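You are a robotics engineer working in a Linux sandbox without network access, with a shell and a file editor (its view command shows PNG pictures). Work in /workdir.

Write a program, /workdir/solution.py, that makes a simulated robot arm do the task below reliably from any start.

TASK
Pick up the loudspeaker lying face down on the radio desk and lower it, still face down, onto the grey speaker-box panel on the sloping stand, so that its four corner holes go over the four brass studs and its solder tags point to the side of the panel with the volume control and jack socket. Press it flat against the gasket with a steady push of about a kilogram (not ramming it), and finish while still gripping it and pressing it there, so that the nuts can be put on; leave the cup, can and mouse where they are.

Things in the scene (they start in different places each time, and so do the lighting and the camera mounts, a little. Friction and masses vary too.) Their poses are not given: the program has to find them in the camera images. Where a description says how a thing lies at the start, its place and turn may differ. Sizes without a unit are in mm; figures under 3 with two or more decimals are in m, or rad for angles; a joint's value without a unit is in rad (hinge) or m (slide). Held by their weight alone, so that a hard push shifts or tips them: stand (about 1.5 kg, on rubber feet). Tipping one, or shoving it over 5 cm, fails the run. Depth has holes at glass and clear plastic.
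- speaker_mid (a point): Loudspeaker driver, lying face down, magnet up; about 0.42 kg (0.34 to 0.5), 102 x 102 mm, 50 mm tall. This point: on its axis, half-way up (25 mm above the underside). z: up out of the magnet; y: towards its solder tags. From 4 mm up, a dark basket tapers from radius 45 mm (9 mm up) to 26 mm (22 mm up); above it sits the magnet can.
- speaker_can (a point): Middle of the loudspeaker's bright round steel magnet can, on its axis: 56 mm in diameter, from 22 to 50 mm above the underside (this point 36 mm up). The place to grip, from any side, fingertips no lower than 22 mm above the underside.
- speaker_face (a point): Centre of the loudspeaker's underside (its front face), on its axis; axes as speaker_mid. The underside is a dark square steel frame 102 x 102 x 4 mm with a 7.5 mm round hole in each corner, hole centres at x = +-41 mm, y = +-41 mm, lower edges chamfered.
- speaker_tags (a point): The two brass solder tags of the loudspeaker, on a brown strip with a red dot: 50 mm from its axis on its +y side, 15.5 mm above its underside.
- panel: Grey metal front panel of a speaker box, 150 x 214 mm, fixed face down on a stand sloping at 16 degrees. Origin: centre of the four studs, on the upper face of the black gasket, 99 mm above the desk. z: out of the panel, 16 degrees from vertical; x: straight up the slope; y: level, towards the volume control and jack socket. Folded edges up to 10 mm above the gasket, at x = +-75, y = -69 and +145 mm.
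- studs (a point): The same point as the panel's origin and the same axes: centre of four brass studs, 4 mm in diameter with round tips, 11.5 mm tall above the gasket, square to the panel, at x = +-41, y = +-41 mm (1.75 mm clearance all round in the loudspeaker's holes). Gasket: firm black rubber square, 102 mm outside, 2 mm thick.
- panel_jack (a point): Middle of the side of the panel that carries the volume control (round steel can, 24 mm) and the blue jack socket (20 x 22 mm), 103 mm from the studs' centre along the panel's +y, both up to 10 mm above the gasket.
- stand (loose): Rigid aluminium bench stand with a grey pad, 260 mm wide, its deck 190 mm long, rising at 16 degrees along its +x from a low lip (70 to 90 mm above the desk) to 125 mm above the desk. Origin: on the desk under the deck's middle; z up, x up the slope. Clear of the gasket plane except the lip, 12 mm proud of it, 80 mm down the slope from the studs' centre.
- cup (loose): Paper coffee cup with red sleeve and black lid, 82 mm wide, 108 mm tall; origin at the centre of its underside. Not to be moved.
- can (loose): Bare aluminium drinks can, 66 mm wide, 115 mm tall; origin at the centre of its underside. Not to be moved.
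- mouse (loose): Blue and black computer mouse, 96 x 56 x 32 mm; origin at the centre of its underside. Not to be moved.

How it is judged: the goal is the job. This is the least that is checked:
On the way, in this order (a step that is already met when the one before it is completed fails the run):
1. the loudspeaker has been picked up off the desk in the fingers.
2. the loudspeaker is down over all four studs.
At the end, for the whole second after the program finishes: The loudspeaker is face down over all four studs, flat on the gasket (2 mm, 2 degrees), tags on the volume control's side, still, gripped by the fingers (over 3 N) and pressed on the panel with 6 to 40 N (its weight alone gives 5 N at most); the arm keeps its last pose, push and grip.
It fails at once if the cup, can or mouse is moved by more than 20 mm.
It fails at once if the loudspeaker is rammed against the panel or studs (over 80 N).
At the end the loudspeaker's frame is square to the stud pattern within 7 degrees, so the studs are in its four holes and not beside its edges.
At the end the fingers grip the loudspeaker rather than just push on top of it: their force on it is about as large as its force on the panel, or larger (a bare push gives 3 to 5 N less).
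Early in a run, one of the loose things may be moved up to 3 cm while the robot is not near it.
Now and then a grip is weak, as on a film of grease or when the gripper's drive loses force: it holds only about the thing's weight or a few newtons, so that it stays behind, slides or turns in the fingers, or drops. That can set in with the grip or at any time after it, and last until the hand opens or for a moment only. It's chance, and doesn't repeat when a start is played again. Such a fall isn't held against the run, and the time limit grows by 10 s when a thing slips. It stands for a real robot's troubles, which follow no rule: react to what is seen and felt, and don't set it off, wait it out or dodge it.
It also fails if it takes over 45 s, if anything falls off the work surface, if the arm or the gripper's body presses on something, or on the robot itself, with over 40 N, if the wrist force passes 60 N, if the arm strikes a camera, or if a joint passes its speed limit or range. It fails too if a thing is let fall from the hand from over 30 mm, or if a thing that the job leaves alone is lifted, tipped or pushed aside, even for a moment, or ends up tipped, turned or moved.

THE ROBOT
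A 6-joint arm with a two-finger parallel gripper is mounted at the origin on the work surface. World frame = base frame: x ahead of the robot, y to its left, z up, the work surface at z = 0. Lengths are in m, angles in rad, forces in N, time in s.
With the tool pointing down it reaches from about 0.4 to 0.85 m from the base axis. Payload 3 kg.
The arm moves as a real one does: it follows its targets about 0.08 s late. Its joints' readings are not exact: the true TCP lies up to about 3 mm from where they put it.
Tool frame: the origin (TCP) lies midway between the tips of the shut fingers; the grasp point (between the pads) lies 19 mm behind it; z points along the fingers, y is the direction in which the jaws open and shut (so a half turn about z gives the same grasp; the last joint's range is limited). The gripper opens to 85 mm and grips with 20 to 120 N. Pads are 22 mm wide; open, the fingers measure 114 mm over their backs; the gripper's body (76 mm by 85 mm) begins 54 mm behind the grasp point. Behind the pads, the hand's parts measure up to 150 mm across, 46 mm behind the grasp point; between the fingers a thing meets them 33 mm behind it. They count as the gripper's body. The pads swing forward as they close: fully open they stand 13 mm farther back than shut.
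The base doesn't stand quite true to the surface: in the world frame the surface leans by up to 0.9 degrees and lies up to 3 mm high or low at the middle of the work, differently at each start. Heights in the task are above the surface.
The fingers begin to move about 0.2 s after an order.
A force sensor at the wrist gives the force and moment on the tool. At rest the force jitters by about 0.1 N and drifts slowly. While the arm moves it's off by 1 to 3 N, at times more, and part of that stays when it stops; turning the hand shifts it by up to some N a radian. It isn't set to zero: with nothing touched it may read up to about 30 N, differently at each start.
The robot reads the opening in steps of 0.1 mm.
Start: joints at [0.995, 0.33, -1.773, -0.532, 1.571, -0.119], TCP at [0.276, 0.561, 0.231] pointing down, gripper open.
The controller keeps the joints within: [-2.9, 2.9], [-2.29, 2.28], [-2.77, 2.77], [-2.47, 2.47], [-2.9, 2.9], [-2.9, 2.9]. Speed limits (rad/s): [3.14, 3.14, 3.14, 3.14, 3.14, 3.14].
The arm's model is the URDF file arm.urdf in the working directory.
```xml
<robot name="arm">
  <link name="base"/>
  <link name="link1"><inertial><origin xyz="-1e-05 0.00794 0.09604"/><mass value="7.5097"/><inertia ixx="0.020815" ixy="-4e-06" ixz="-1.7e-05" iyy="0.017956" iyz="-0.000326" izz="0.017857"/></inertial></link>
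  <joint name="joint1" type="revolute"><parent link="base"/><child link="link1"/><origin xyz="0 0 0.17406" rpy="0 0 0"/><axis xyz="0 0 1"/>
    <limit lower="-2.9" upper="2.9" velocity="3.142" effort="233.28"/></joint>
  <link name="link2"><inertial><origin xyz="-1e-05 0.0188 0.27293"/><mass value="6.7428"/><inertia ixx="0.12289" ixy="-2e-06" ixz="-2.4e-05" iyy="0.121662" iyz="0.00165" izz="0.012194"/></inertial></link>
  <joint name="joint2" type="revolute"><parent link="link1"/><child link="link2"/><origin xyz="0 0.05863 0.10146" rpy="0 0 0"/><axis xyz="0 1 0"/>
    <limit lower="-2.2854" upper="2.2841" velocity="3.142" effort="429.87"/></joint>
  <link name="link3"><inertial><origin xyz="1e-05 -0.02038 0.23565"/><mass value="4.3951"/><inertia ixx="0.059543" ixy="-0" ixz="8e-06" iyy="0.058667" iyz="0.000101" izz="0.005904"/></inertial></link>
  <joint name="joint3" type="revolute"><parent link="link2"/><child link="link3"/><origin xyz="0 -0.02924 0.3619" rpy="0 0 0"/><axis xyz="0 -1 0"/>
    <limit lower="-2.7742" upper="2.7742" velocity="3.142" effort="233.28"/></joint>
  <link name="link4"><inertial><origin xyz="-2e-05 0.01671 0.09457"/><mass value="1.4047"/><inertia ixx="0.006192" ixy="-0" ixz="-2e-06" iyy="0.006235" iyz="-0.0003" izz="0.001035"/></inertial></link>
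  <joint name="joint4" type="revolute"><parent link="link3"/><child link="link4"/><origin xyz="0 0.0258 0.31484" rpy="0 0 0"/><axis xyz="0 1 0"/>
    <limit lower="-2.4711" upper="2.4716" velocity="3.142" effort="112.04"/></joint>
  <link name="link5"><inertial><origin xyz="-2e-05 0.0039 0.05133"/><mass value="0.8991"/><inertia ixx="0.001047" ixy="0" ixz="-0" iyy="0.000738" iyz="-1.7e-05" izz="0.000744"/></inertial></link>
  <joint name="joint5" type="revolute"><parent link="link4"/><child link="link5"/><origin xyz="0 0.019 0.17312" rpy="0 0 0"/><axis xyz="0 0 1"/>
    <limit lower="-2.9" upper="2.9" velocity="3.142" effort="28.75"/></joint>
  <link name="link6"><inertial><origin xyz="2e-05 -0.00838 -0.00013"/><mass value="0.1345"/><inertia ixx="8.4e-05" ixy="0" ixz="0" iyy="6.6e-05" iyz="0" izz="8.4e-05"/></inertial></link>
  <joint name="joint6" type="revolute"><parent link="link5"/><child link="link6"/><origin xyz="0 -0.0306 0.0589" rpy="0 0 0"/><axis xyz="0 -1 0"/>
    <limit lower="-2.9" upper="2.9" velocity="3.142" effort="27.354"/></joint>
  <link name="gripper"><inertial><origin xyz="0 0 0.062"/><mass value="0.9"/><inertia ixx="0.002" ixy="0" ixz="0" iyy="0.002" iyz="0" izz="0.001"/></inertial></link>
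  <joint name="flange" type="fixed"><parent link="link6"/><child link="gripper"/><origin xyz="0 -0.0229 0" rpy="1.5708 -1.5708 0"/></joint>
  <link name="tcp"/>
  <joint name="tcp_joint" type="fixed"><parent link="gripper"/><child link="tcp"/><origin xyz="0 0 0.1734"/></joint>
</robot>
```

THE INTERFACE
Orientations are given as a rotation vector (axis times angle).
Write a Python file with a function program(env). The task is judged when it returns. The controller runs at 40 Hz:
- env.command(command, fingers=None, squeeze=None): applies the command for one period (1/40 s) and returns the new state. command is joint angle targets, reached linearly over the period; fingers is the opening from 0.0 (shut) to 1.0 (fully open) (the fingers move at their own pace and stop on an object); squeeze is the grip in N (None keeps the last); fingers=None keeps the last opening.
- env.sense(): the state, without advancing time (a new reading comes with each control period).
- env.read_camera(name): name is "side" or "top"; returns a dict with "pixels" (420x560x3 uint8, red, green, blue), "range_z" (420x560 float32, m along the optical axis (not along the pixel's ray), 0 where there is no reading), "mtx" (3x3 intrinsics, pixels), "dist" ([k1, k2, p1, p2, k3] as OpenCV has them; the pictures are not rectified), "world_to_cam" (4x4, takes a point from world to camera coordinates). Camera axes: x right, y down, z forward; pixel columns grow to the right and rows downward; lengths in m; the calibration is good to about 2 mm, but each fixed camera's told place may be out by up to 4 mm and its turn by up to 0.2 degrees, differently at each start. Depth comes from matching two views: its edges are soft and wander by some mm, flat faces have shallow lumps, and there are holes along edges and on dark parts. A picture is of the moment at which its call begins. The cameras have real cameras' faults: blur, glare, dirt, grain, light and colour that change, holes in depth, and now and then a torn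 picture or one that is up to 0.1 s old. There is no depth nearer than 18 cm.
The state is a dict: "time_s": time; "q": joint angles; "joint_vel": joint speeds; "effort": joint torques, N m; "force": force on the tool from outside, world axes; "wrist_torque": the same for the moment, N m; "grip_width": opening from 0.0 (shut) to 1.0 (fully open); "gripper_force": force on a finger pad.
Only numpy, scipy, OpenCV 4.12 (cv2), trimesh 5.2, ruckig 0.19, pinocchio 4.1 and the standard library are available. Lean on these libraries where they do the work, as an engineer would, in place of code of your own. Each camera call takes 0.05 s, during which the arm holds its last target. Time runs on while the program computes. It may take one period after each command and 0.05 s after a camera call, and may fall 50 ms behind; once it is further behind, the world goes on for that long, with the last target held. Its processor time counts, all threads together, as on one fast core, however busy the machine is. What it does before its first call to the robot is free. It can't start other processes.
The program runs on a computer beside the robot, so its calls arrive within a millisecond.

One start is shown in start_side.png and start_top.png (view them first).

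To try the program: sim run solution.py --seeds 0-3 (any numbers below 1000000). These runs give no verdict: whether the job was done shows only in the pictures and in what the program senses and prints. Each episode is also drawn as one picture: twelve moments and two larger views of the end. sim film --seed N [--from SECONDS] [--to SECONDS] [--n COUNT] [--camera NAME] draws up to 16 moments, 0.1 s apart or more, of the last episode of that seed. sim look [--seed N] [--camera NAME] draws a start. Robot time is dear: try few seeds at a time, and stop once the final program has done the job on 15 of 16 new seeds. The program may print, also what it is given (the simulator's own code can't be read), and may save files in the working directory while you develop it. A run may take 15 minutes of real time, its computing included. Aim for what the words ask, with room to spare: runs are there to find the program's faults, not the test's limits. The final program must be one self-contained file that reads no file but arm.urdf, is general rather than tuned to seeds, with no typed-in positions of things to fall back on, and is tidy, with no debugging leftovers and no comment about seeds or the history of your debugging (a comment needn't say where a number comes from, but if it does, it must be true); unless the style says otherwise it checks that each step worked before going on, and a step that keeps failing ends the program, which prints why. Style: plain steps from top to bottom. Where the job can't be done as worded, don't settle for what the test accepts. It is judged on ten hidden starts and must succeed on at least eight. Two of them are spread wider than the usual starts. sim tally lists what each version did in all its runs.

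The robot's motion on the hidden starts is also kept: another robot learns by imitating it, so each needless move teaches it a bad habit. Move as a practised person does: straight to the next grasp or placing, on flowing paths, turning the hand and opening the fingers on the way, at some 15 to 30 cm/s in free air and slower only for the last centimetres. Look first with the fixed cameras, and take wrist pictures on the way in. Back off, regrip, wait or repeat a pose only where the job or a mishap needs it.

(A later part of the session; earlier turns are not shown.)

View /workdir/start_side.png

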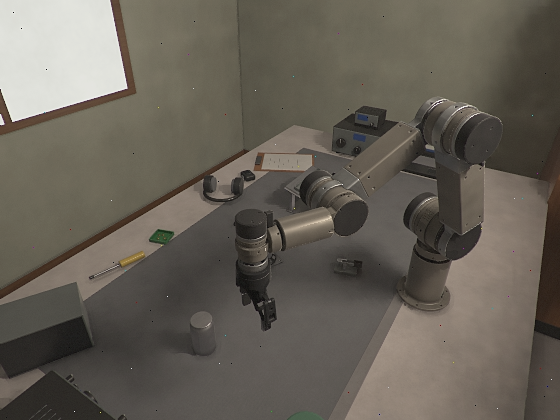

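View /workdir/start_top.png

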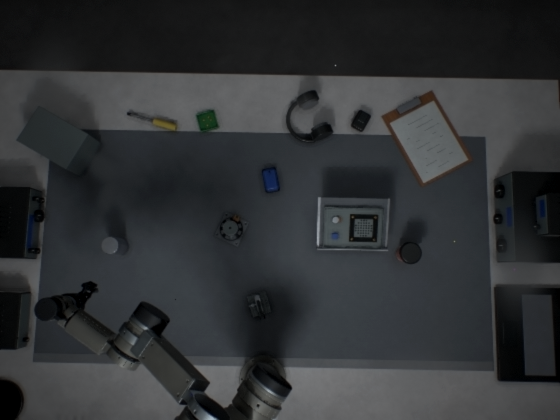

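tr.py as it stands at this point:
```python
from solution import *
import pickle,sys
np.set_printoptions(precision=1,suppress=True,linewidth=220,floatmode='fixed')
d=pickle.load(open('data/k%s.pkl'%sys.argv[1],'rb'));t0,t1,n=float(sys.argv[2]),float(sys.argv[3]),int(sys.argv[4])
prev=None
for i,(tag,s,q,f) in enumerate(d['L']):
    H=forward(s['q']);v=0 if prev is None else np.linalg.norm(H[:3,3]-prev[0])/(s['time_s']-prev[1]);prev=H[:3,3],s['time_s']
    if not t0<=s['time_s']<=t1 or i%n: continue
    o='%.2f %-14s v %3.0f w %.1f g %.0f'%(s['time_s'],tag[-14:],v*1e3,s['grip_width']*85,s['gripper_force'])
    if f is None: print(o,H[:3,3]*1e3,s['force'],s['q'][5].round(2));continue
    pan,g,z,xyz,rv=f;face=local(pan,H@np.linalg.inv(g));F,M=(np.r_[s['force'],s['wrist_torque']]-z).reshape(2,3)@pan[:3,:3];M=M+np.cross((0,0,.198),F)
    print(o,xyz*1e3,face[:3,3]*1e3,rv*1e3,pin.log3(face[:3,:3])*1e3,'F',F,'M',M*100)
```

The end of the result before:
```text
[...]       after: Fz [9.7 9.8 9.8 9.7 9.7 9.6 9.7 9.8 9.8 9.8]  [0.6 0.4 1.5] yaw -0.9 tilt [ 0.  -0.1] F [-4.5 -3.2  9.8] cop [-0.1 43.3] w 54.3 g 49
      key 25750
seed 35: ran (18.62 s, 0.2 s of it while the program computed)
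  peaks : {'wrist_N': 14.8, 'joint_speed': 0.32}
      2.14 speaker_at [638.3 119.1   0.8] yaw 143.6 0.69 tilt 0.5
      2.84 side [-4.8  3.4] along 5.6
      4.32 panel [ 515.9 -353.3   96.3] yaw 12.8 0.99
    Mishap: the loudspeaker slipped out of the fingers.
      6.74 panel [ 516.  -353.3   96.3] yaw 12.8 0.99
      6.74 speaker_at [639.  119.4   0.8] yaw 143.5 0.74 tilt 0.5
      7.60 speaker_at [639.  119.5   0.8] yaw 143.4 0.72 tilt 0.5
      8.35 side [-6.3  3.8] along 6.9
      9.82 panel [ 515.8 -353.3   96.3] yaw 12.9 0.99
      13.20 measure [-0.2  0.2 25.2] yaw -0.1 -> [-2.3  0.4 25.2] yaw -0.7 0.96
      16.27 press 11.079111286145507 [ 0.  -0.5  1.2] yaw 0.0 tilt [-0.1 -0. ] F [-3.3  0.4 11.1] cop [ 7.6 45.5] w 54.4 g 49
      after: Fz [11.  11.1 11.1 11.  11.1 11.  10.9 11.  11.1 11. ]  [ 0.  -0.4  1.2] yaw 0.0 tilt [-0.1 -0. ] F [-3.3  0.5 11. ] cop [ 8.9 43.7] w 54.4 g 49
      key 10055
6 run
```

```bash
cd /workdir && python tr.py 7159 8.9 12.4 2 | cut -c1-200; python tr.py 25750 10.3 11.7 3 | cut -c1-200;python tr.py 3802 10.6 11.8 2 | cut -c1-200
```

```text
8.91 t/g/lower/sink v  12 w 54.4 g 48 [ 0.0  0.0 10.9] [-0.1 -0.5 11.9] [0.0 0.0 0.0] [-0.1 -0.1 -0.5] F [ 0.1 -0.1  0.2] M [2.3 3.4 0.8]
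8.96 t/g/lower/sink v  11 w 54.4 g 48 [ 0.0  0.0 10.3] [-0.2 -0.6 11.3] [0.0 0.0 0.0] [-0.1 -0.2 -0.4] F [-0.1  0.2  0.2] M [-3.2 -1.6  0.4]
9.01 t/g/lower/sink v  11 w 54.4 g 48 [0.0 0.0 9.7] [-0.2 -0.7 10.7] [0.0 0.0 0.0] [-0.1 -0.2 -0.5] F [0.1 0.1 0.2] M [-1.9  3.5 -0.3]
9.06 t/g/lower/sink v  11 w 54.4 g 48 [0.0 0.0 9.1] [-0.2 -0.7 10.1] [0.0 0.0 0.0] [-0.1 -0.2 -0.4] F [-0.1 -0.6  0.4] M [ 2.5 -1.3 -0.1]
9.11 t/g/lower/sink v  15 w 54.4 g 48 [0.0 0.0 8.5] [-0.1 -0.4  9.5] [0.0 0.0 0.0] [ 0.1 -0.2  0.3] F [0.2 0.3 0.1] M [-5.9  2.2 -0.1]
9.16 t/g/lower/sink v  13 w 54.4 g 48 [0.0 0.0 7.9] [-0.0 -0.1  8.8] [0.0 0.0 0.0] [ 0.3 -0.2  0.9] F [ 0.1  0.2 -0.1] M [-2.4  2.9  0.2]
9.21 t/g/lower/sink v  12 w 54.4 g 48 [0.0 0.0 7.3] [0.0 0.0 8.2] [0.0 0.0 0.0] [ 0.4 -0.3  1.3] F [-0.1  0.2  0.2] M [-3.6 -5.0  0.4]
9.26 t/g/lower/sink v  12 w 54.4 g 48 [0.0 0.0 6.7] [0.0 0.1 7.6] [0.0 0.0 0.0] [ 0.5 -0.3  1.5] F [0.2 0.4 0.2] M [-5.1  2.7 -0.3]
9.31 t/g/lower/sink v  12 w 54.4 g 48 [0.0 0.0 6.1] [0.0 0.0 7.0] [0.0 0.0 0.0] [ 0.5 -0.3  1.5] F [-0.0  0.1  0.2] M [-2.1  0.5  1.2]
9.36 t/g/lower/sink v  11 w 54.4 g 48 [0.0 0.0 5.5] [ 0.0 -0.1  6.4] [0.0 0.0 0.0] [ 0.4 -0.4  0.0] F [-0.0 -0.0  0.1] M [ 0.0 -1.2  0.9]
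9.41 t/g/lower/sink v  10 w 54.4 g 48 [0.0 0.0 4.9] [ 0.0 -0.2  5.9] [0.0 0.0 0.0] [ 0.4 -0.4  0.0] F [-0.0 -0.2 -0.1] M [ 2.0 -1.9  0.9]
9.46 t/g/lower/sink v  15 w 54.4 g 48 [0.0 0.0 4.4] [0.1 0.1 5.2] [0.0 0.0 0.0] [ 0.6 -0.3  0.5] F [-0.0  0.1 -0.1] M [-1.7 -3.3  0.5]
9.51 t/g/lower/sink v  11 w 54.4 g 48 [0.0 0.0 3.9] [0.1 0.2 4.7] [0.0 0.0 0.0] [ 0.7 -0.3  0.9] F [ 0.0  0.2 -0.3] M [-2.2 -0.8 -0.4]
9.56 t/g/lower/sink v   9 w 54.4 g 48 [0.0 0.0 3.4] [0.1 0.2 4.2] [0.0 0.0 0.0] [ 0.7 -0.4  0.9] F [-0.0  0.0 -0.2] M [-1.1 -0.0  2.0]
9.61 t/g/lower/sink v   9 w 54.4 g 48 [0.0 0.0 3.0] [0.1 0.1 3.7] [0.0 0.0 0.0] [ 0.7 -0.4 -0.3] F [-0.1 -0.2 -0.2] M [ 4.0 -3.2 -0.8]
9.66 t/g/lower/sink v  10 w 54.4 g 48 [0.0 0.0 2.7] [0.0 0.0 3.2] [0.0 0.0 0.0] [ 0.7 -0.3 -0.4] F [-0.4 -0.1 -0.0] M [ 2.7 -6.9  0.9]
9.71 t/g/lower/sink v   9 w 54.4 g 48 [0.0 0.0 2.3] [0.0 0.0 2.8] [0.0 0.0 0.0] [ 0.7 -0.3 -0.4] F [-0.1 -0.1 -0.0] M [ 0.5 -2.7 -0.0]
9.76 t/g/lower/sink v   7 w 54.4 g 48 [0.0 0.0 2.0] [-0.0 -0.0  2.5] [0.0 0.0 0.0] [ 0.7 -0.3 -0.4] F [-0.1 -0.1  0.1] M [ 3.2 -3.7  1.1]
9.81 t/g/lower/sink v   7 w 54.4 g 48 [0.0 0.0 1.7] [-0.0 -0.0  2.2] [0.0 0.0 0.0] [ 0.7 -0.4 -0.3] F [-0.1 -0.6  0.2] M [ 8.1 -1.0 -1.0]
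9.86 t/g/lower/sink v   7 w 54.4 g 48 [0.0 0.0 1.4] [0.1 0.3 1.8] [0.0 0.0 0.0] [ 0.9 -0.4  0.3] F [0.0 0.3 0.1] M [-5.1  0.3 -0.7]
9.91 t/g/lower/sink v   5 w 54.4 g 48 [0.0 0.0 1.2] [0.1 0.3 1.6] [0.0 0.0 0.0] [ 0.9 -0.4  0.3] F [0.0 0.5 0.1] M [-6.2 -2.7  1.4]
9.96 t/g/lower/sink v   7 w 54.4 g 48 [0.0 0.0 0.9] [0.0 0.1 1.3] [0.0 0.0 0.0] [ 0.3 -0.2  0.4] F [-0.2  0.6  0.9] M [-7.7 -6.5  3.0]
10.01 t/g/lower/sink v   4 w 54.4 g 48 [0.0 0.0 0.7] [-0.0  0.0  1.1] [0.0 0.0 0.0] [-0.1 -0.1  0.4] F [-1.2  1.0  2.4] M [-13.4 -12.0   0.9]
10.06 t/g/press/sink v   3 w 54.4 g 49 [-0.0  0.0  0.6] [ 0.0 -0.0  0.9] [0.0 0.0 0.0] [-0.2 -0.2  0.4] F [-1.9  1.3  4.3] M [-20.1 -12.0  -1.3]
10.11 t/g/press/sink v   2 w 54.4 g 49 [-0.0  0.0  0.4] [-0.0 -0.1  0.8] [0.0 0.0 0.0] [-0.2 -0.3  0.4] F [-3.1  1.9  6.2] M [-30.7 -22.0  -4.5]
10.16 t/g/press/sink v   2 w 54.4 g 49 [-0.0  0.0  0.3] [-0.0 -0.1  0.7] [0.0 0.0 0.0] [-0.2 -0.4 -0.3] F [-3.3  2.9  8.8] M [-38.5 -29.6  -0.4]
10.21 t/g/press/stop v   1 w 54.4 g 49 [-0.0  0.0  0.3] [-0.0 -0.1  0.6] [0.0 0.0 0.0] [-0.2 -0.3 -0.6] F [-2.9  3.4 11.7] M [-49.5 -24.9   3.0]
10.26 t/g/press/stop v   2 w 54.4 g 49 [-0.0  0.0  0.3] [-0.0 -0.1  0.6] [0.0 0.0 0.0] [-0.3 -0.4 -0.6] F [-3.0  3.2 11.5] M [-46.1 -27.1   3.8]
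10.31 t/g/press/stop v   1 w 54.4 g 49 [-0.0  0.0  0.3] [-0.0 -0.1  0.6] [0.0 0.0 0.0] [-0.2 -0.3 -0.6] F [-3.0  3.4 11.7] M [-49.3 -29.0   4.1]
10.36 t/g/press/stop v   2 w 54.4 g 49 [-0.0  0.0  0.3] [-0.0 -0.1  0.6] [0.0 0.0 0.0] [-0.2 -0.3 -0.6] F [-2.9  3.4 11.5] M [-48.7 -26.3   4.8]
10.41 t/g/press/stop v   1 w 54.4 g 49 [-0.0  0.0  0.3] [-0.0 -0.1  0.6] [0.0 0.0 0.0] [-0.2 -0.3 -0.6] F [-2.9  3.4 11.6] M [-50.3 -25.6   4.5]
10.46 t/g/press/stop v   1 w 54.4 g 49 [-0.0  0.0  0.3] [-0.1 -0.1  0.6] [0.0 0.0 0.0] [-0.2 -0.3 -0.6] F [-3.0  3.4 11.5] M [-48.4 -26.1   5.1]
10.51 t/g/press/hold v   2 w 54.4 g 49 [-0.0  0.0  0.3] [-0.0 -0.1  0.6] [0.0 0.0 0.0] [-0.2 -0.3 -0.6] F [-3.0  3.3 11.5] M [-46.7 -26.2   5.3]
10.56 t/g/press/hold v   2 w 54.4 g 49 [-0.0  0.0  0.3] [-0.0 -0.0  0.6] [0.0 0.0 0.0] [-0.1 -0.3 -0.6] F [-2.9  3.2 11.5] M [-47.0 -27.1   3.2]
10.61 t/g/press/hold v   1 w 54.4 g 49 [-0.0  0.0  0.3] [-0.0 -0.1  0.6] [0.0 0.0 0.0] [-0.2 -0.3 -0.6] F [-3.1  3.3 10.4] M [-42.4 -24.7   3.2]
10.66 t/g/press/hold v   3 w 54.4 g 49 [-0.0  0.0  0.3] [ 0.1 -0.1  0.7] [0.0 0.0 0.0] [-0.4 -0.8 -0.5] F [-2.9  2.7  6.4] M [-27.3 -22.1  -0.2]
10.71 t/g/press/hold v   1 w 54.4 g 49 [-0.0  0.0  0.3] [ 0.1 -0.1  0.7] [0.0 0.0 0.0] [-0.4 -0.8 -0.6] F [-2.9  2.7  6.3] M [-26.6 -22.8  -0.0]
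10.76 t/g/press/hold v   1 w 54.4 g 49 [-0.0  0.0  0.3] [ 0.1 -0.1  0.7] [0.0 0.0 0.0] [-0.4 -0.7 -0.5] F [-2.9  2.7  6.3] M [-25.8 -24.5   0.5]
10.81 t/g/press/sink v   1 w 54.4 g 49 [-0.0 -0.1  0.6] [ 0.1 -0.1  0.7] [-0.2 -0.3 -0.6] [-0.4 -0.7 -0.5] F [-2.9  2.7  6.3] M [-24.6 -22.1   0.5]
10.86 t/g/press/sink v   2 w 54.4 g 49 [-0.0 -0.1  0.5] [ 0.1 -0.1  0.7] [-0.2 -0.3 -0.6] [-0.4 -0.7 -0.5] F [-2.9  3.0  8.7] M [-28.3 -16.5  -2.1]
10.91 t/g/press/stop v  10 w 54.4 g 50 [-0.0 -0.1  0.5] [ 0.3 -0.2  0.5] [-0.2 -0.3 -0.6] [-0.4 -0.8 -0.4] F [-5.5  5.2 19.5] M [-52.1 -30.5   9.1]
10.96 t/g/press/stop v   2 w 54.4 g 50 [-0.0 -0.1  0.5] [ 0.3 -0.2  0.5] [-0.2 -0.3 -0.6] [-0.4 -0.8 -0.4] F [-5.2  4.7 15.1] M [-47.4 -32.7   9.5]
11.01 t/g/press/stop v   2 w 54.4 g 49 [-0.0 -0.1  0.5] [ 0.4 -0.2  0.6] [-0.2 -0.3 -0.6] [-0.7 -1.4 -0.4] F [-3.5  3.1  7.6] M [-27.4 -22.5  -0.9]
11.06 t/g/press/stop v   2 w 54.4 g 49 [-0.0 -0.1  0.5] [ 0.4 -0.2  0.6] [-0.2 -0.3 -0.6] [-0.7 -1.4 -0.3] F [-3.7  3.0  7.4] M [-28.3 -27.0  -1.9]
11.11 t/g/press/stop v   1 w 54.4 g 49 [-0.0 -0.1  0.5] [ 0.4 -0.3  0.6] [-0.2 -0.3 -0.6] [-0.7 -1.4 -0.3] F [-3.6  3.1  7.4] M [-27.9 -22.4  -0.6]
11.16 t/g/press/stop v   1 w 54.4 g 49 [-0.0 -0.1  0.5] [ 0.4 -0.3  0.6] [-0.2 -0.3 -0.6] [-0.7 -1.4 -0.4] F [-3.6  3.0  7.3] M [-25.8 -23.4  -2.6]
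11.21 t/g/press/hold v   2 w 54.4 g 49 [-0.0 -0.1  0.5] [ 0.4 -0.3  0.6] [-0.2 -0.3 -0.6] [-0.7 -1.4 -0.3] F [-3.6  3.0  7.5] M [-24.9 -22.5  -1.9]
11.26 t/g/press/hold v   2 w 54.4 g 49 [-0.0 -0.1  0.5] [ 0.4 -0.3  0.6] [-0.2 -0.3 -0.6] [-0.7 -1.3 -0.4] F [-3.6  3.0  7.4] M [-27.7 -24.6  -0.4]
11.31 t/g/press/hold v   1 w 54.4 g 49 [-0.0 -0.1  0.5] [ 0.4 -0.3  0.6] [-0.2 -0.3 -0.6] [-0.7 -1.3 -0.4] F [-3.6  2.9  7.3] M [-25.7 -23.4  -1.4]
11.36 t/g/press/hold v   1 w 54.4 g 49 [-0.0 -0.1  0.5] [ 0.4 -0.3  0.6] [-0.2 -0.3 -0.6] [-0.7 -1.4 -0.4] F [-3.6  3.0  7.4] M [-25.6 -24.4  -1.1]
11.41 t/g/press/hold v   1 w 54.4 g 49 [-0.0 -0.1  0.5] [ 0.5 -0.3  0.6] [-0.2 -0.3 -0.6] [-0.7 -1.4 -0.3] F [-3.5  2.9  7.4] M [-24.7 -22.3  -0.7]
11.46 t/g/press/hold v   2 w 54.4 g 49 [-0.0 -0.1  0.5] [ 0.4 -0.3  0.6] [-0.2 -0.3 -0.6] [-0.7 -1.3 -0.4] F [-3.6  3.0  7.5] M [-26.2 -23.9  -1.8]
11.51 t/g/press/sink v   1 w 54.4 g 49 [ 0.0 -0.1  0.5] [ 0.4 -0.3  0.6] [-0.3 -0.5 -0.5] [-0.8 -1.4 -0.4] F [-3.6  3.0  7.4] M [-27.3 -23.6  -0.8]
11.56 t/g/press/sink v   1 w 54.4 g 49 [ 0.0 -0.1  0.4] [ 0.4 -0.3  0.6] [-0.3 -0.5 -0.5] [-0.7 -1.3 -0.3] F [-3.6  3.1  7.3] M [-28.7 -22.6  -1.1]
11.61 t/g/press/sink v   1 w 54.4 g 49 [ 0.0 -0.1  0.3] [ 0.4 -0.3  0.6] [-0.3 -0.5 -0.5] [-0.7 -1.4 -0.4] F [-3.7  3.0  7.4] M [-27.1 -25.8  -2.4]
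11.66 t/g/press/stop v   4 w 54.4 g 51 [ 0.0 -0.1  0.2] [ 0.4 -0.3  0.4] [-0.3 -0.5 -0.5] [-0.8 -1.6 -0.3] F [-6.6  6.3 26.1] M [-46.6 -36.8  -2.2]
11.71 t/g/press/stop v   2 w 54.4 g 49 [ 0.0 -0.1  0.2] [ 0.5 -0.3  0.4] [-0.3 -0.5 -0.5] [-1.1 -2.1 -0.2] F [-5.2  4.4 12.9] M [-38.2 -29.3   1.2]
11.76 t/g/press/stop v  13 w 54.4 g 49 [ 0.0 -0.1  0.2] [ 1.0 -0.6  0.6] [-0.3 -0.5 -0.5] [-1.5 -2.8 -0.1] F [-1.5  1.1  3.8] M [-11.7  -9.0   0.7]
11.81 t/g/press/stop v   1 w 54.4 g 48 [ 0.0 -0.1  0.2] [ 1.1 -0.6  0.7] [-0.3 -0.5 -0.5] [-1.6 -3.1 -0.1] F [-1.0  0.7  2.6] M [-7.0 -7.1  0.9]
11.86 t/g/press/stop v   2 w 54.4 g 48 [ 0.0 -0.1  0.2] [ 1.1 -0.6  0.7] [-0.3 -0.5 -0.5] [-1.7 -3.1 -0.1] F [-1.1  0.7  2.7] M [ -6.6 -10.6  -0.9]
11.91 t/g/press/stop v   1 w 54.4 g 48 [ 0.0 -0.1  0.2] [ 1.2 -0.6  0.7] [-0.3 -0.5 -0.5] [-1.7 -3.2 -0.1] F [-1.2  0.7  2.6] M [ -7.2 -11.9   2.0]
11.96 t/g/press/hold v   1 w 54.4 g 48 [ 0.0 -0.1  0.2] [ 1.2 -0.6  0.7] [-0.3 -0.5 -0.5] [-1.7 -3.1 -0.1] F [-1.1  0.7  2.6] M [-6.4 -8.4  0.4]
12.01 t/g/press/hold v   2 w 54.4 g 48 [ 0.0 -0.1  0.2] [ 1.2 -0.6  0.7] [-0.3 -0.5 -0.5] [-1.7 -3.2 -0.1] F [-1.1  0.8  2.7] M [-5.3 -9.5  0.2]
12.06 t/g/press/hold v   0 w 54.4 g 48 [ 0.0 -0.1  0.2] [ 1.2 -0.6  0.7] [-0.3 -0.5 -0.5] [-1.7 -3.1 -0.1] F [-1.2  0.6  2.6] M [-4.1 -9.2 -0.3]
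12.11 t/g/press/hold v   1 w 54.4 g 48 [ 0.0 -0.1  0.2] [ 1.2 -0.6  0.7] [-0.3 -0.5 -0.5] [-1.7 -3.2 -0.1] F [-1.2  0.6  2.5] M [-5.1 -9.7  0.9]
12.16 t/g/press/hold v   1 w 54.4 g 48 [ 0.0 -0.1  0.2] [ 1.2 -0.6  0.7] [-0.3 -0.5 -0.5] [-1.7 -3.1 -0.0] F [-1.0  0.7  2.7] M [-7.3 -8.6 -0.2]
12.21 t/g/press/hold v   1 w 54.4 g 48 [ 0.0 -0.1  0.2] [ 1.2 -0.6  0.7] [-0.3 -0.5 -0.5] [-1.7 -3.1  0.0] F [-1.0  0.7  2.6] M [-7.5 -8.6  1.4]
12.26 /g/regrip/wait v   1 w 54.4 g 48 [ 0.4 -0.3  0.5] [ 1.2 -0.6  0.7] [-0.6 -1.3 -0.4] [-1.7 -3.1 -0.1] F [-1.1  0.7  2.6] M [-4.5 -9.5  0.5]
12.31 /g/regrip/wait v   0 w 54.4 g 48 [ 0.4 -0.3  0.5] [ 1.2 -0.6  0.7] [-0.6 -1.3 -0.4] [-1.7 -3.1 -0.1] F [-1.1  0.7  2.6] M [-5.8 -9.4 -0.1]
12.36 /g/regrip/wait v   2 w 54.4 g 48 [ 0.4 -0.3  0.5] [ 1.2 -0.6  0.7] [-0.6 -1.3 -0.4] [-1.7 -3.2 -0.1] F [-1.1  0.7  2.7] M [-5.7 -8.9  1.2]
10.36 t/g/lower/sink v  13 w 54.3 g 48 [0.4 0.3 5.9] [0.4 0.2 6.7] [ -0.0   0.0 -14.7] [  0.0   0.1 -14.3] F [-0.3 -0.4  0.4] M [ 3.2  2.3 -3.8]
10.43 t/g/lower/sink v  12 w 54.3 g 48 [0.4 0.3 5.0] [0.4 0.3 5.8] [ -0.0   0.0 -14.9] [  0.1   0.1 -14.4] F [-0.3 -0.8  0.2] M [-1.0  3.6 -6.7]
10.51 t/g/lower/sink v  11 w 54.3 g 48 [0.4 0.3 4.2] [0.4 0.3 5.0] [ -0.0   0.0 -15.1] [  0.0   0.0 -14.6] F [-0.3 -0.8  0.2] M [-0.5  4.0 -6.9]
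10.58 t/g/lower/sink v  10 w 54.3 g 48 [0.4 0.3 3.5] [0.4 0.3 4.2] [ -0.0   0.0 -15.3] [  0.1   0.1 -14.7] F [-0.3 -0.9  0.4] M [ 2.1  1.9 -6.5]
10.66 t/g/lower/sink v   8 w 54.3 g 48 [0.4 0.3 2.9] [0.4 0.4 3.5] [ -0.0   0.0 -15.3] [  0.1  -0.1 -15.0] F [-0.4 -0.7  0.7] M [-1.4  1.9 -6.2]
10.73 t/g/lower/sink v   8 w 54.3 g 48 [0.4 0.3 2.4] [0.3 0.4 2.9] [ -0.0   0.0 -15.6] [  0.1   0.1 -15.0] F [-0.1 -0.8  0.5] M [ 0.4  7.9 -6.8]
10.81 t/g/lower/sink v   7 w 54.3 g 48 [0.4 0.3 1.9] [0.4 0.3 2.4] [ -0.0   0.0 -15.7] [  0.0   0.0 -15.0] F [-0.2 -0.8  0.4] M [-1.8  4.0 -6.7]
10.88 t/g/lower/sink v   7 w 54.3 g 48 [0.4 0.3 1.5] [0.3 0.4 1.9] [ -0.0   0.0 -15.9] [  0.1   0.1 -15.0] F [-0.3 -1.1  0.4] M [ 5.0  2.4 -6.4]
10.96 t/g/lower/sink v   4 w 54.3 g 49 [0.4 0.2 1.2] [0.5 0.4 1.6] [ -0.0   0.0 -15.9] [  0.1  -0.4 -16.0] F [-1.9 -1.9  5.1] M [20.1  6.1  3.5]
11.03 t/g/press/stop v   2 w 54.3 g 49 [0.4 0.2 1.1] [0.5 0.4 1.5] [ -0.0   0.0 -15.9] [  0.1  -0.9 -16.1] F [-4.6 -3.5 10.5] M [40.3 -7.4  5.2]
11.11 t/g/press/stop v   1 w 54.3 g 49 [0.4 0.2 1.1] [0.5 0.4 1.5] [ -0.0   0.0 -15.9] [  0.1  -0.9 -16.1] F [-4.5 -3.1  9.8] M [37.1  1.5  6.7]
11.18 t/g/press/stop v   2 w 54.3 g 49 [0.4 0.2 1.1] [0.5 0.4 1.5] [ -0.0   0.0 -15.9] [  0.1  -0.9 -16.1] F [-4.6 -3.2  9.8] M [39.3 -3.3  5.4]
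11.26 t/g/press/stop v   1 w 54.3 g 49 [0.4 0.2 1.1] [0.5 0.3 1.5] [ -0.0   0.0 -15.9] [  0.1  -0.9 -16.1] F [-4.6 -3.0  9.7] M [32.7 -5.7  4.3]
11.33 t/g/press/hold v   1 w 54.3 g 49 [0.4 0.2 1.1] [0.5 0.4 1.5] [ -0.0   0.0 -15.9] [  0.1  -0.8 -16.1] F [-4.7 -3.1  9.7] M [38.2 -4.2  4.0]
11.41 t/g/press/hold v   0 w 54.3 g 49 [0.4 0.2 1.1] [0.5 0.4 1.5] [ -0.0   0.0 -15.9] [  0.1  -0.9 -16.1] F [-4.6 -3.2  9.9] M [36.7 -6.2  6.8]
11.48 t/g/press/hold v   1 w 54.3 g 49 [0.4 0.2 1.1] [0.5 0.3 1.5] [ -0.0   0.0 -15.9] [  0.1  -0.9 -16.2] F [-4.6 -3.1  9.8] M [37.2 -3.2  6.0]
11.56 t/g/press/hold v   1 w 54.3 g 49 [0.4 0.2 1.1] [0.5 0.4 1.5] [ -0.0   0.0 -15.9] [  0.1  -0.9 -16.1] F [-4.6 -3.0  9.7] M [36.4 -4.3  6.9]
10.62 t/g/lower/sink v   7 w 54.3 g 48 [0.0 0.0 1.7] [-0.1  0.3  2.2] [-0.0  0.0  0.0] [ 0.2  0.1 -0.0] F [-0.3 -0.2 -0.0] M [ 2.9 -7.1 -1.1]
10.67 t/g/lower/sink v   5 w 54.3 g 48 [0.0 0.0 1.4] [-0.1  0.3  1.9] [-0.0  0.0  0.0] [ 0.1  0.1 -0.1] F [-0.4 -0.1  0.2] M [ 0.9 -9.8  1.0]
10.72 t/g/lower/sink v   6 w 54.3 g 48 [0.0 0.0 1.2] [-0.1  0.3  1.6] [-0.0  0.0  0.0] [ 0.1  0.1 -0.1] F [-0.4 -0.1 -0.0] M [ -0.4 -11.3   1.2]
10.77 t/g/lower/sink v   5 w 54.3 g 48 [0.0 0.0 0.9] [-0.1  0.3  1.3] [-0.0  0.0  0.0] [ 0.1  0.1 -0.1] F [-0.4 -0.1 -0.3] M [ 2.9 -9.7 -0.0]
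10.82 t/g/lower/sink v   4 w 54.3 g 48 [0.0 0.0 0.7] [-0.1  0.3  1.1] [-0.0  0.0  0.0] [ 0.1  0.1 -0.1] F [-0.5 -0.2  0.1] M [  1.6 -10.2   0.6]
10.87 t/g/lower/sink v   4 w 54.3 g 48 [0.0 0.0 0.4] [-0.1  0.3  0.9] [-0.0  0.0  0.0] [ 0.1 -0.0 -0.1] F [-0.3  0.0 -0.1] M [-1.4 -8.0  0.7]
10.92 t/g/lower/sink v   6 w 54.3 g 48 [0.0 0.0 0.2] [-0.1  0.4  0.6] [-0.0  0.0  0.0] [ 0.2  0.1 -0.1] F [-0.2 -0.0 -0.2] M [-0.8 -6.0  0.3]
10.97 t/g/lower/sink v   5 w 54.3 g 48 [ 0.0  0.0 -0.1] [-0.1  0.4  0.3] [-0.0  0.0  0.0] [ 0.2  0.0 -0.0] F [-0.4 -0.1 -0.1] M [ 0.2 -8.5  1.6]
11.02 t/g/lower/sink v   5 w 54.3 g 48 [ 0.0  0.0 -0.3] [-0.1  0.4  0.1] [-0.0  0.0  0.0] [ 0.2  0.1 -0.0] F [-0.1 -0.2 -0.2] M [ 1.5 -3.3  0.4]
11.07 t/g/lower/sink v   6 w 54.3 g 48 [ 0.0  0.0 -0.6] [-0.1  0.4 -0.2] [-0.0  0.0  0.0] [ 0.1  0.1 -0.1] F [-0.7  0.1  0.5] M [ -5.3 -10.2  -1.9]
11.12 t/g/lower/sink v   7 w 54.3 g 48 [-0.0  0.0 -0.8] [ 0.0  0.1 -0.4] [-0.0  0.0  0.0] [ 0.1 -0.1 -0.6] F [-2.2  1.0  2.6] M [  2.4 -18.8   6.6]
11.17 t/g/press/sink v   2 w 54.3 g 49 [-0.0  0.0 -0.9] [ 0.1  0.1 -0.5] [-0.0  0.0  0.1] [ 0.0 -0.5 -0.6] F [-5.6  0.1  8.9] M [  1.0 -22.9   7.8]
11.22 t/g/press/stop v   2 w 54.3 g 49 [-0.0  0.0 -1.0] [ 0.1  0.1 -0.6] [-0.0  0.0  0.1] [ 0.1 -0.8 -0.7] F [-8.2 -0.1 12.2] M [ -2.4 -24.5   6.2]
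11.27 t/g/press/stop v   2 w 54.3 g 49 [-0.0  0.0 -1.0] [ 0.1  0.1 -0.5] [-0.0  0.0  0.1] [ 0.1 -0.8 -0.6] F [-8.4 -0.4 11.1] M [  2.7 -25.5   7.1]
11.32 t/g/press/stop v   0 w 54.3 g 49 [-0.0  0.0 -1.0] [ 0.1  0.1 -0.6] [-0.0  0.0  0.1] [ 0.1 -0.8 -0.6] F [-8.3 -0.3 11.1] M [  0.2 -24.1   5.9]
11.37 t/g/press/stop v   2 w 54.3 g 49 [-0.0  0.0 -1.0] [ 0.1  0.1 -0.5] [-0.0  0.0  0.1] [ 0.1 -0.9 -0.6] F [-8.4 -0.3 11.1] M [  0.9 -26.7   6.6]
11.42 t/g/press/stop v   1 w 54.3 g 49 [-0.0  0.0 -1.0] [ 0.1  0.1 -0.5] [-0.0  0.0  0.1] [ 0.1 -0.9 -0.6] F [-8.5 -0.3 11.2] M [  0.6 -29.3   8.1]
11.47 t/g/press/stop v   2 w 54.3 g 49 [-0.0  0.0 -1.0] [ 0.1  0.1 -0.5] [-0.0  0.0  0.1] [ 0.1 -0.9 -0.6] F [-8.4 -0.3 11.1] M [  2.2 -28.0   6.6]
11.52 t/g/press/hold v   2 w 54.3 g 49 [-0.0  0.0 -1.0] [ 0.1  0.1 -0.6] [-0.0  0.0  0.1] [ 0.1 -0.8 -0.6] F [-8.4 -0.3 11.1] M [  1.5 -25.1   8.4]
11.57 t/g/press/hold v   4 w 54.3 g 49 [-0.0  0.0 -1.0] [ 0.1  0.1 -0.5] [-0.0  0.0  0.1] [ 0.1 -0.9 -0.6] F [-8.4 -0.3 11.2] M [ -0.2 -24.4   6.4]
11.62 t/g/press/hold v   1 w 54.3 g 49 [-0.0  0.0 -1.0] [ 0.1  0.1 -0.6] [-0.0  0.0  0.1] [ 0.1 -0.8 -0.6] F [-8.3 -0.3 11.2] M [  2.2 -23.4   7.1]
11.67 t/g/press/hold v   1 w 54.3 g 49 [-0.0  0.0 -1.0] [ 0.1  0.1 -0.6] [-0.0  0.0  0.1] [ 0.1 -0.8 -0.7] F [-8.4 -0.2 11.1] M [ -1.7 -25.8   7.4]
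11.72 t/g/press/hold v   1 w 54.3 g 49 [-0.0  0.0 -1.0] [ 0.1  0.1 -0.5] [-0.0  0.0  0.1] [ 0.1 -0.8 -0.7] F [-8.3 -0.3 11.2] M [  0.3 -26.4   8.3]
11.77 t/g/press/hold v   1 w 54.3 g 49 [-0.0  0.0 -1.0] [ 0.1  0.1 -0.5] [-0.0  0.0  0.1] [ 0.1 -0.8 -0.7] F [-8.4 -0.3 11.2] M [  0.4 -26.8   8.1]
```

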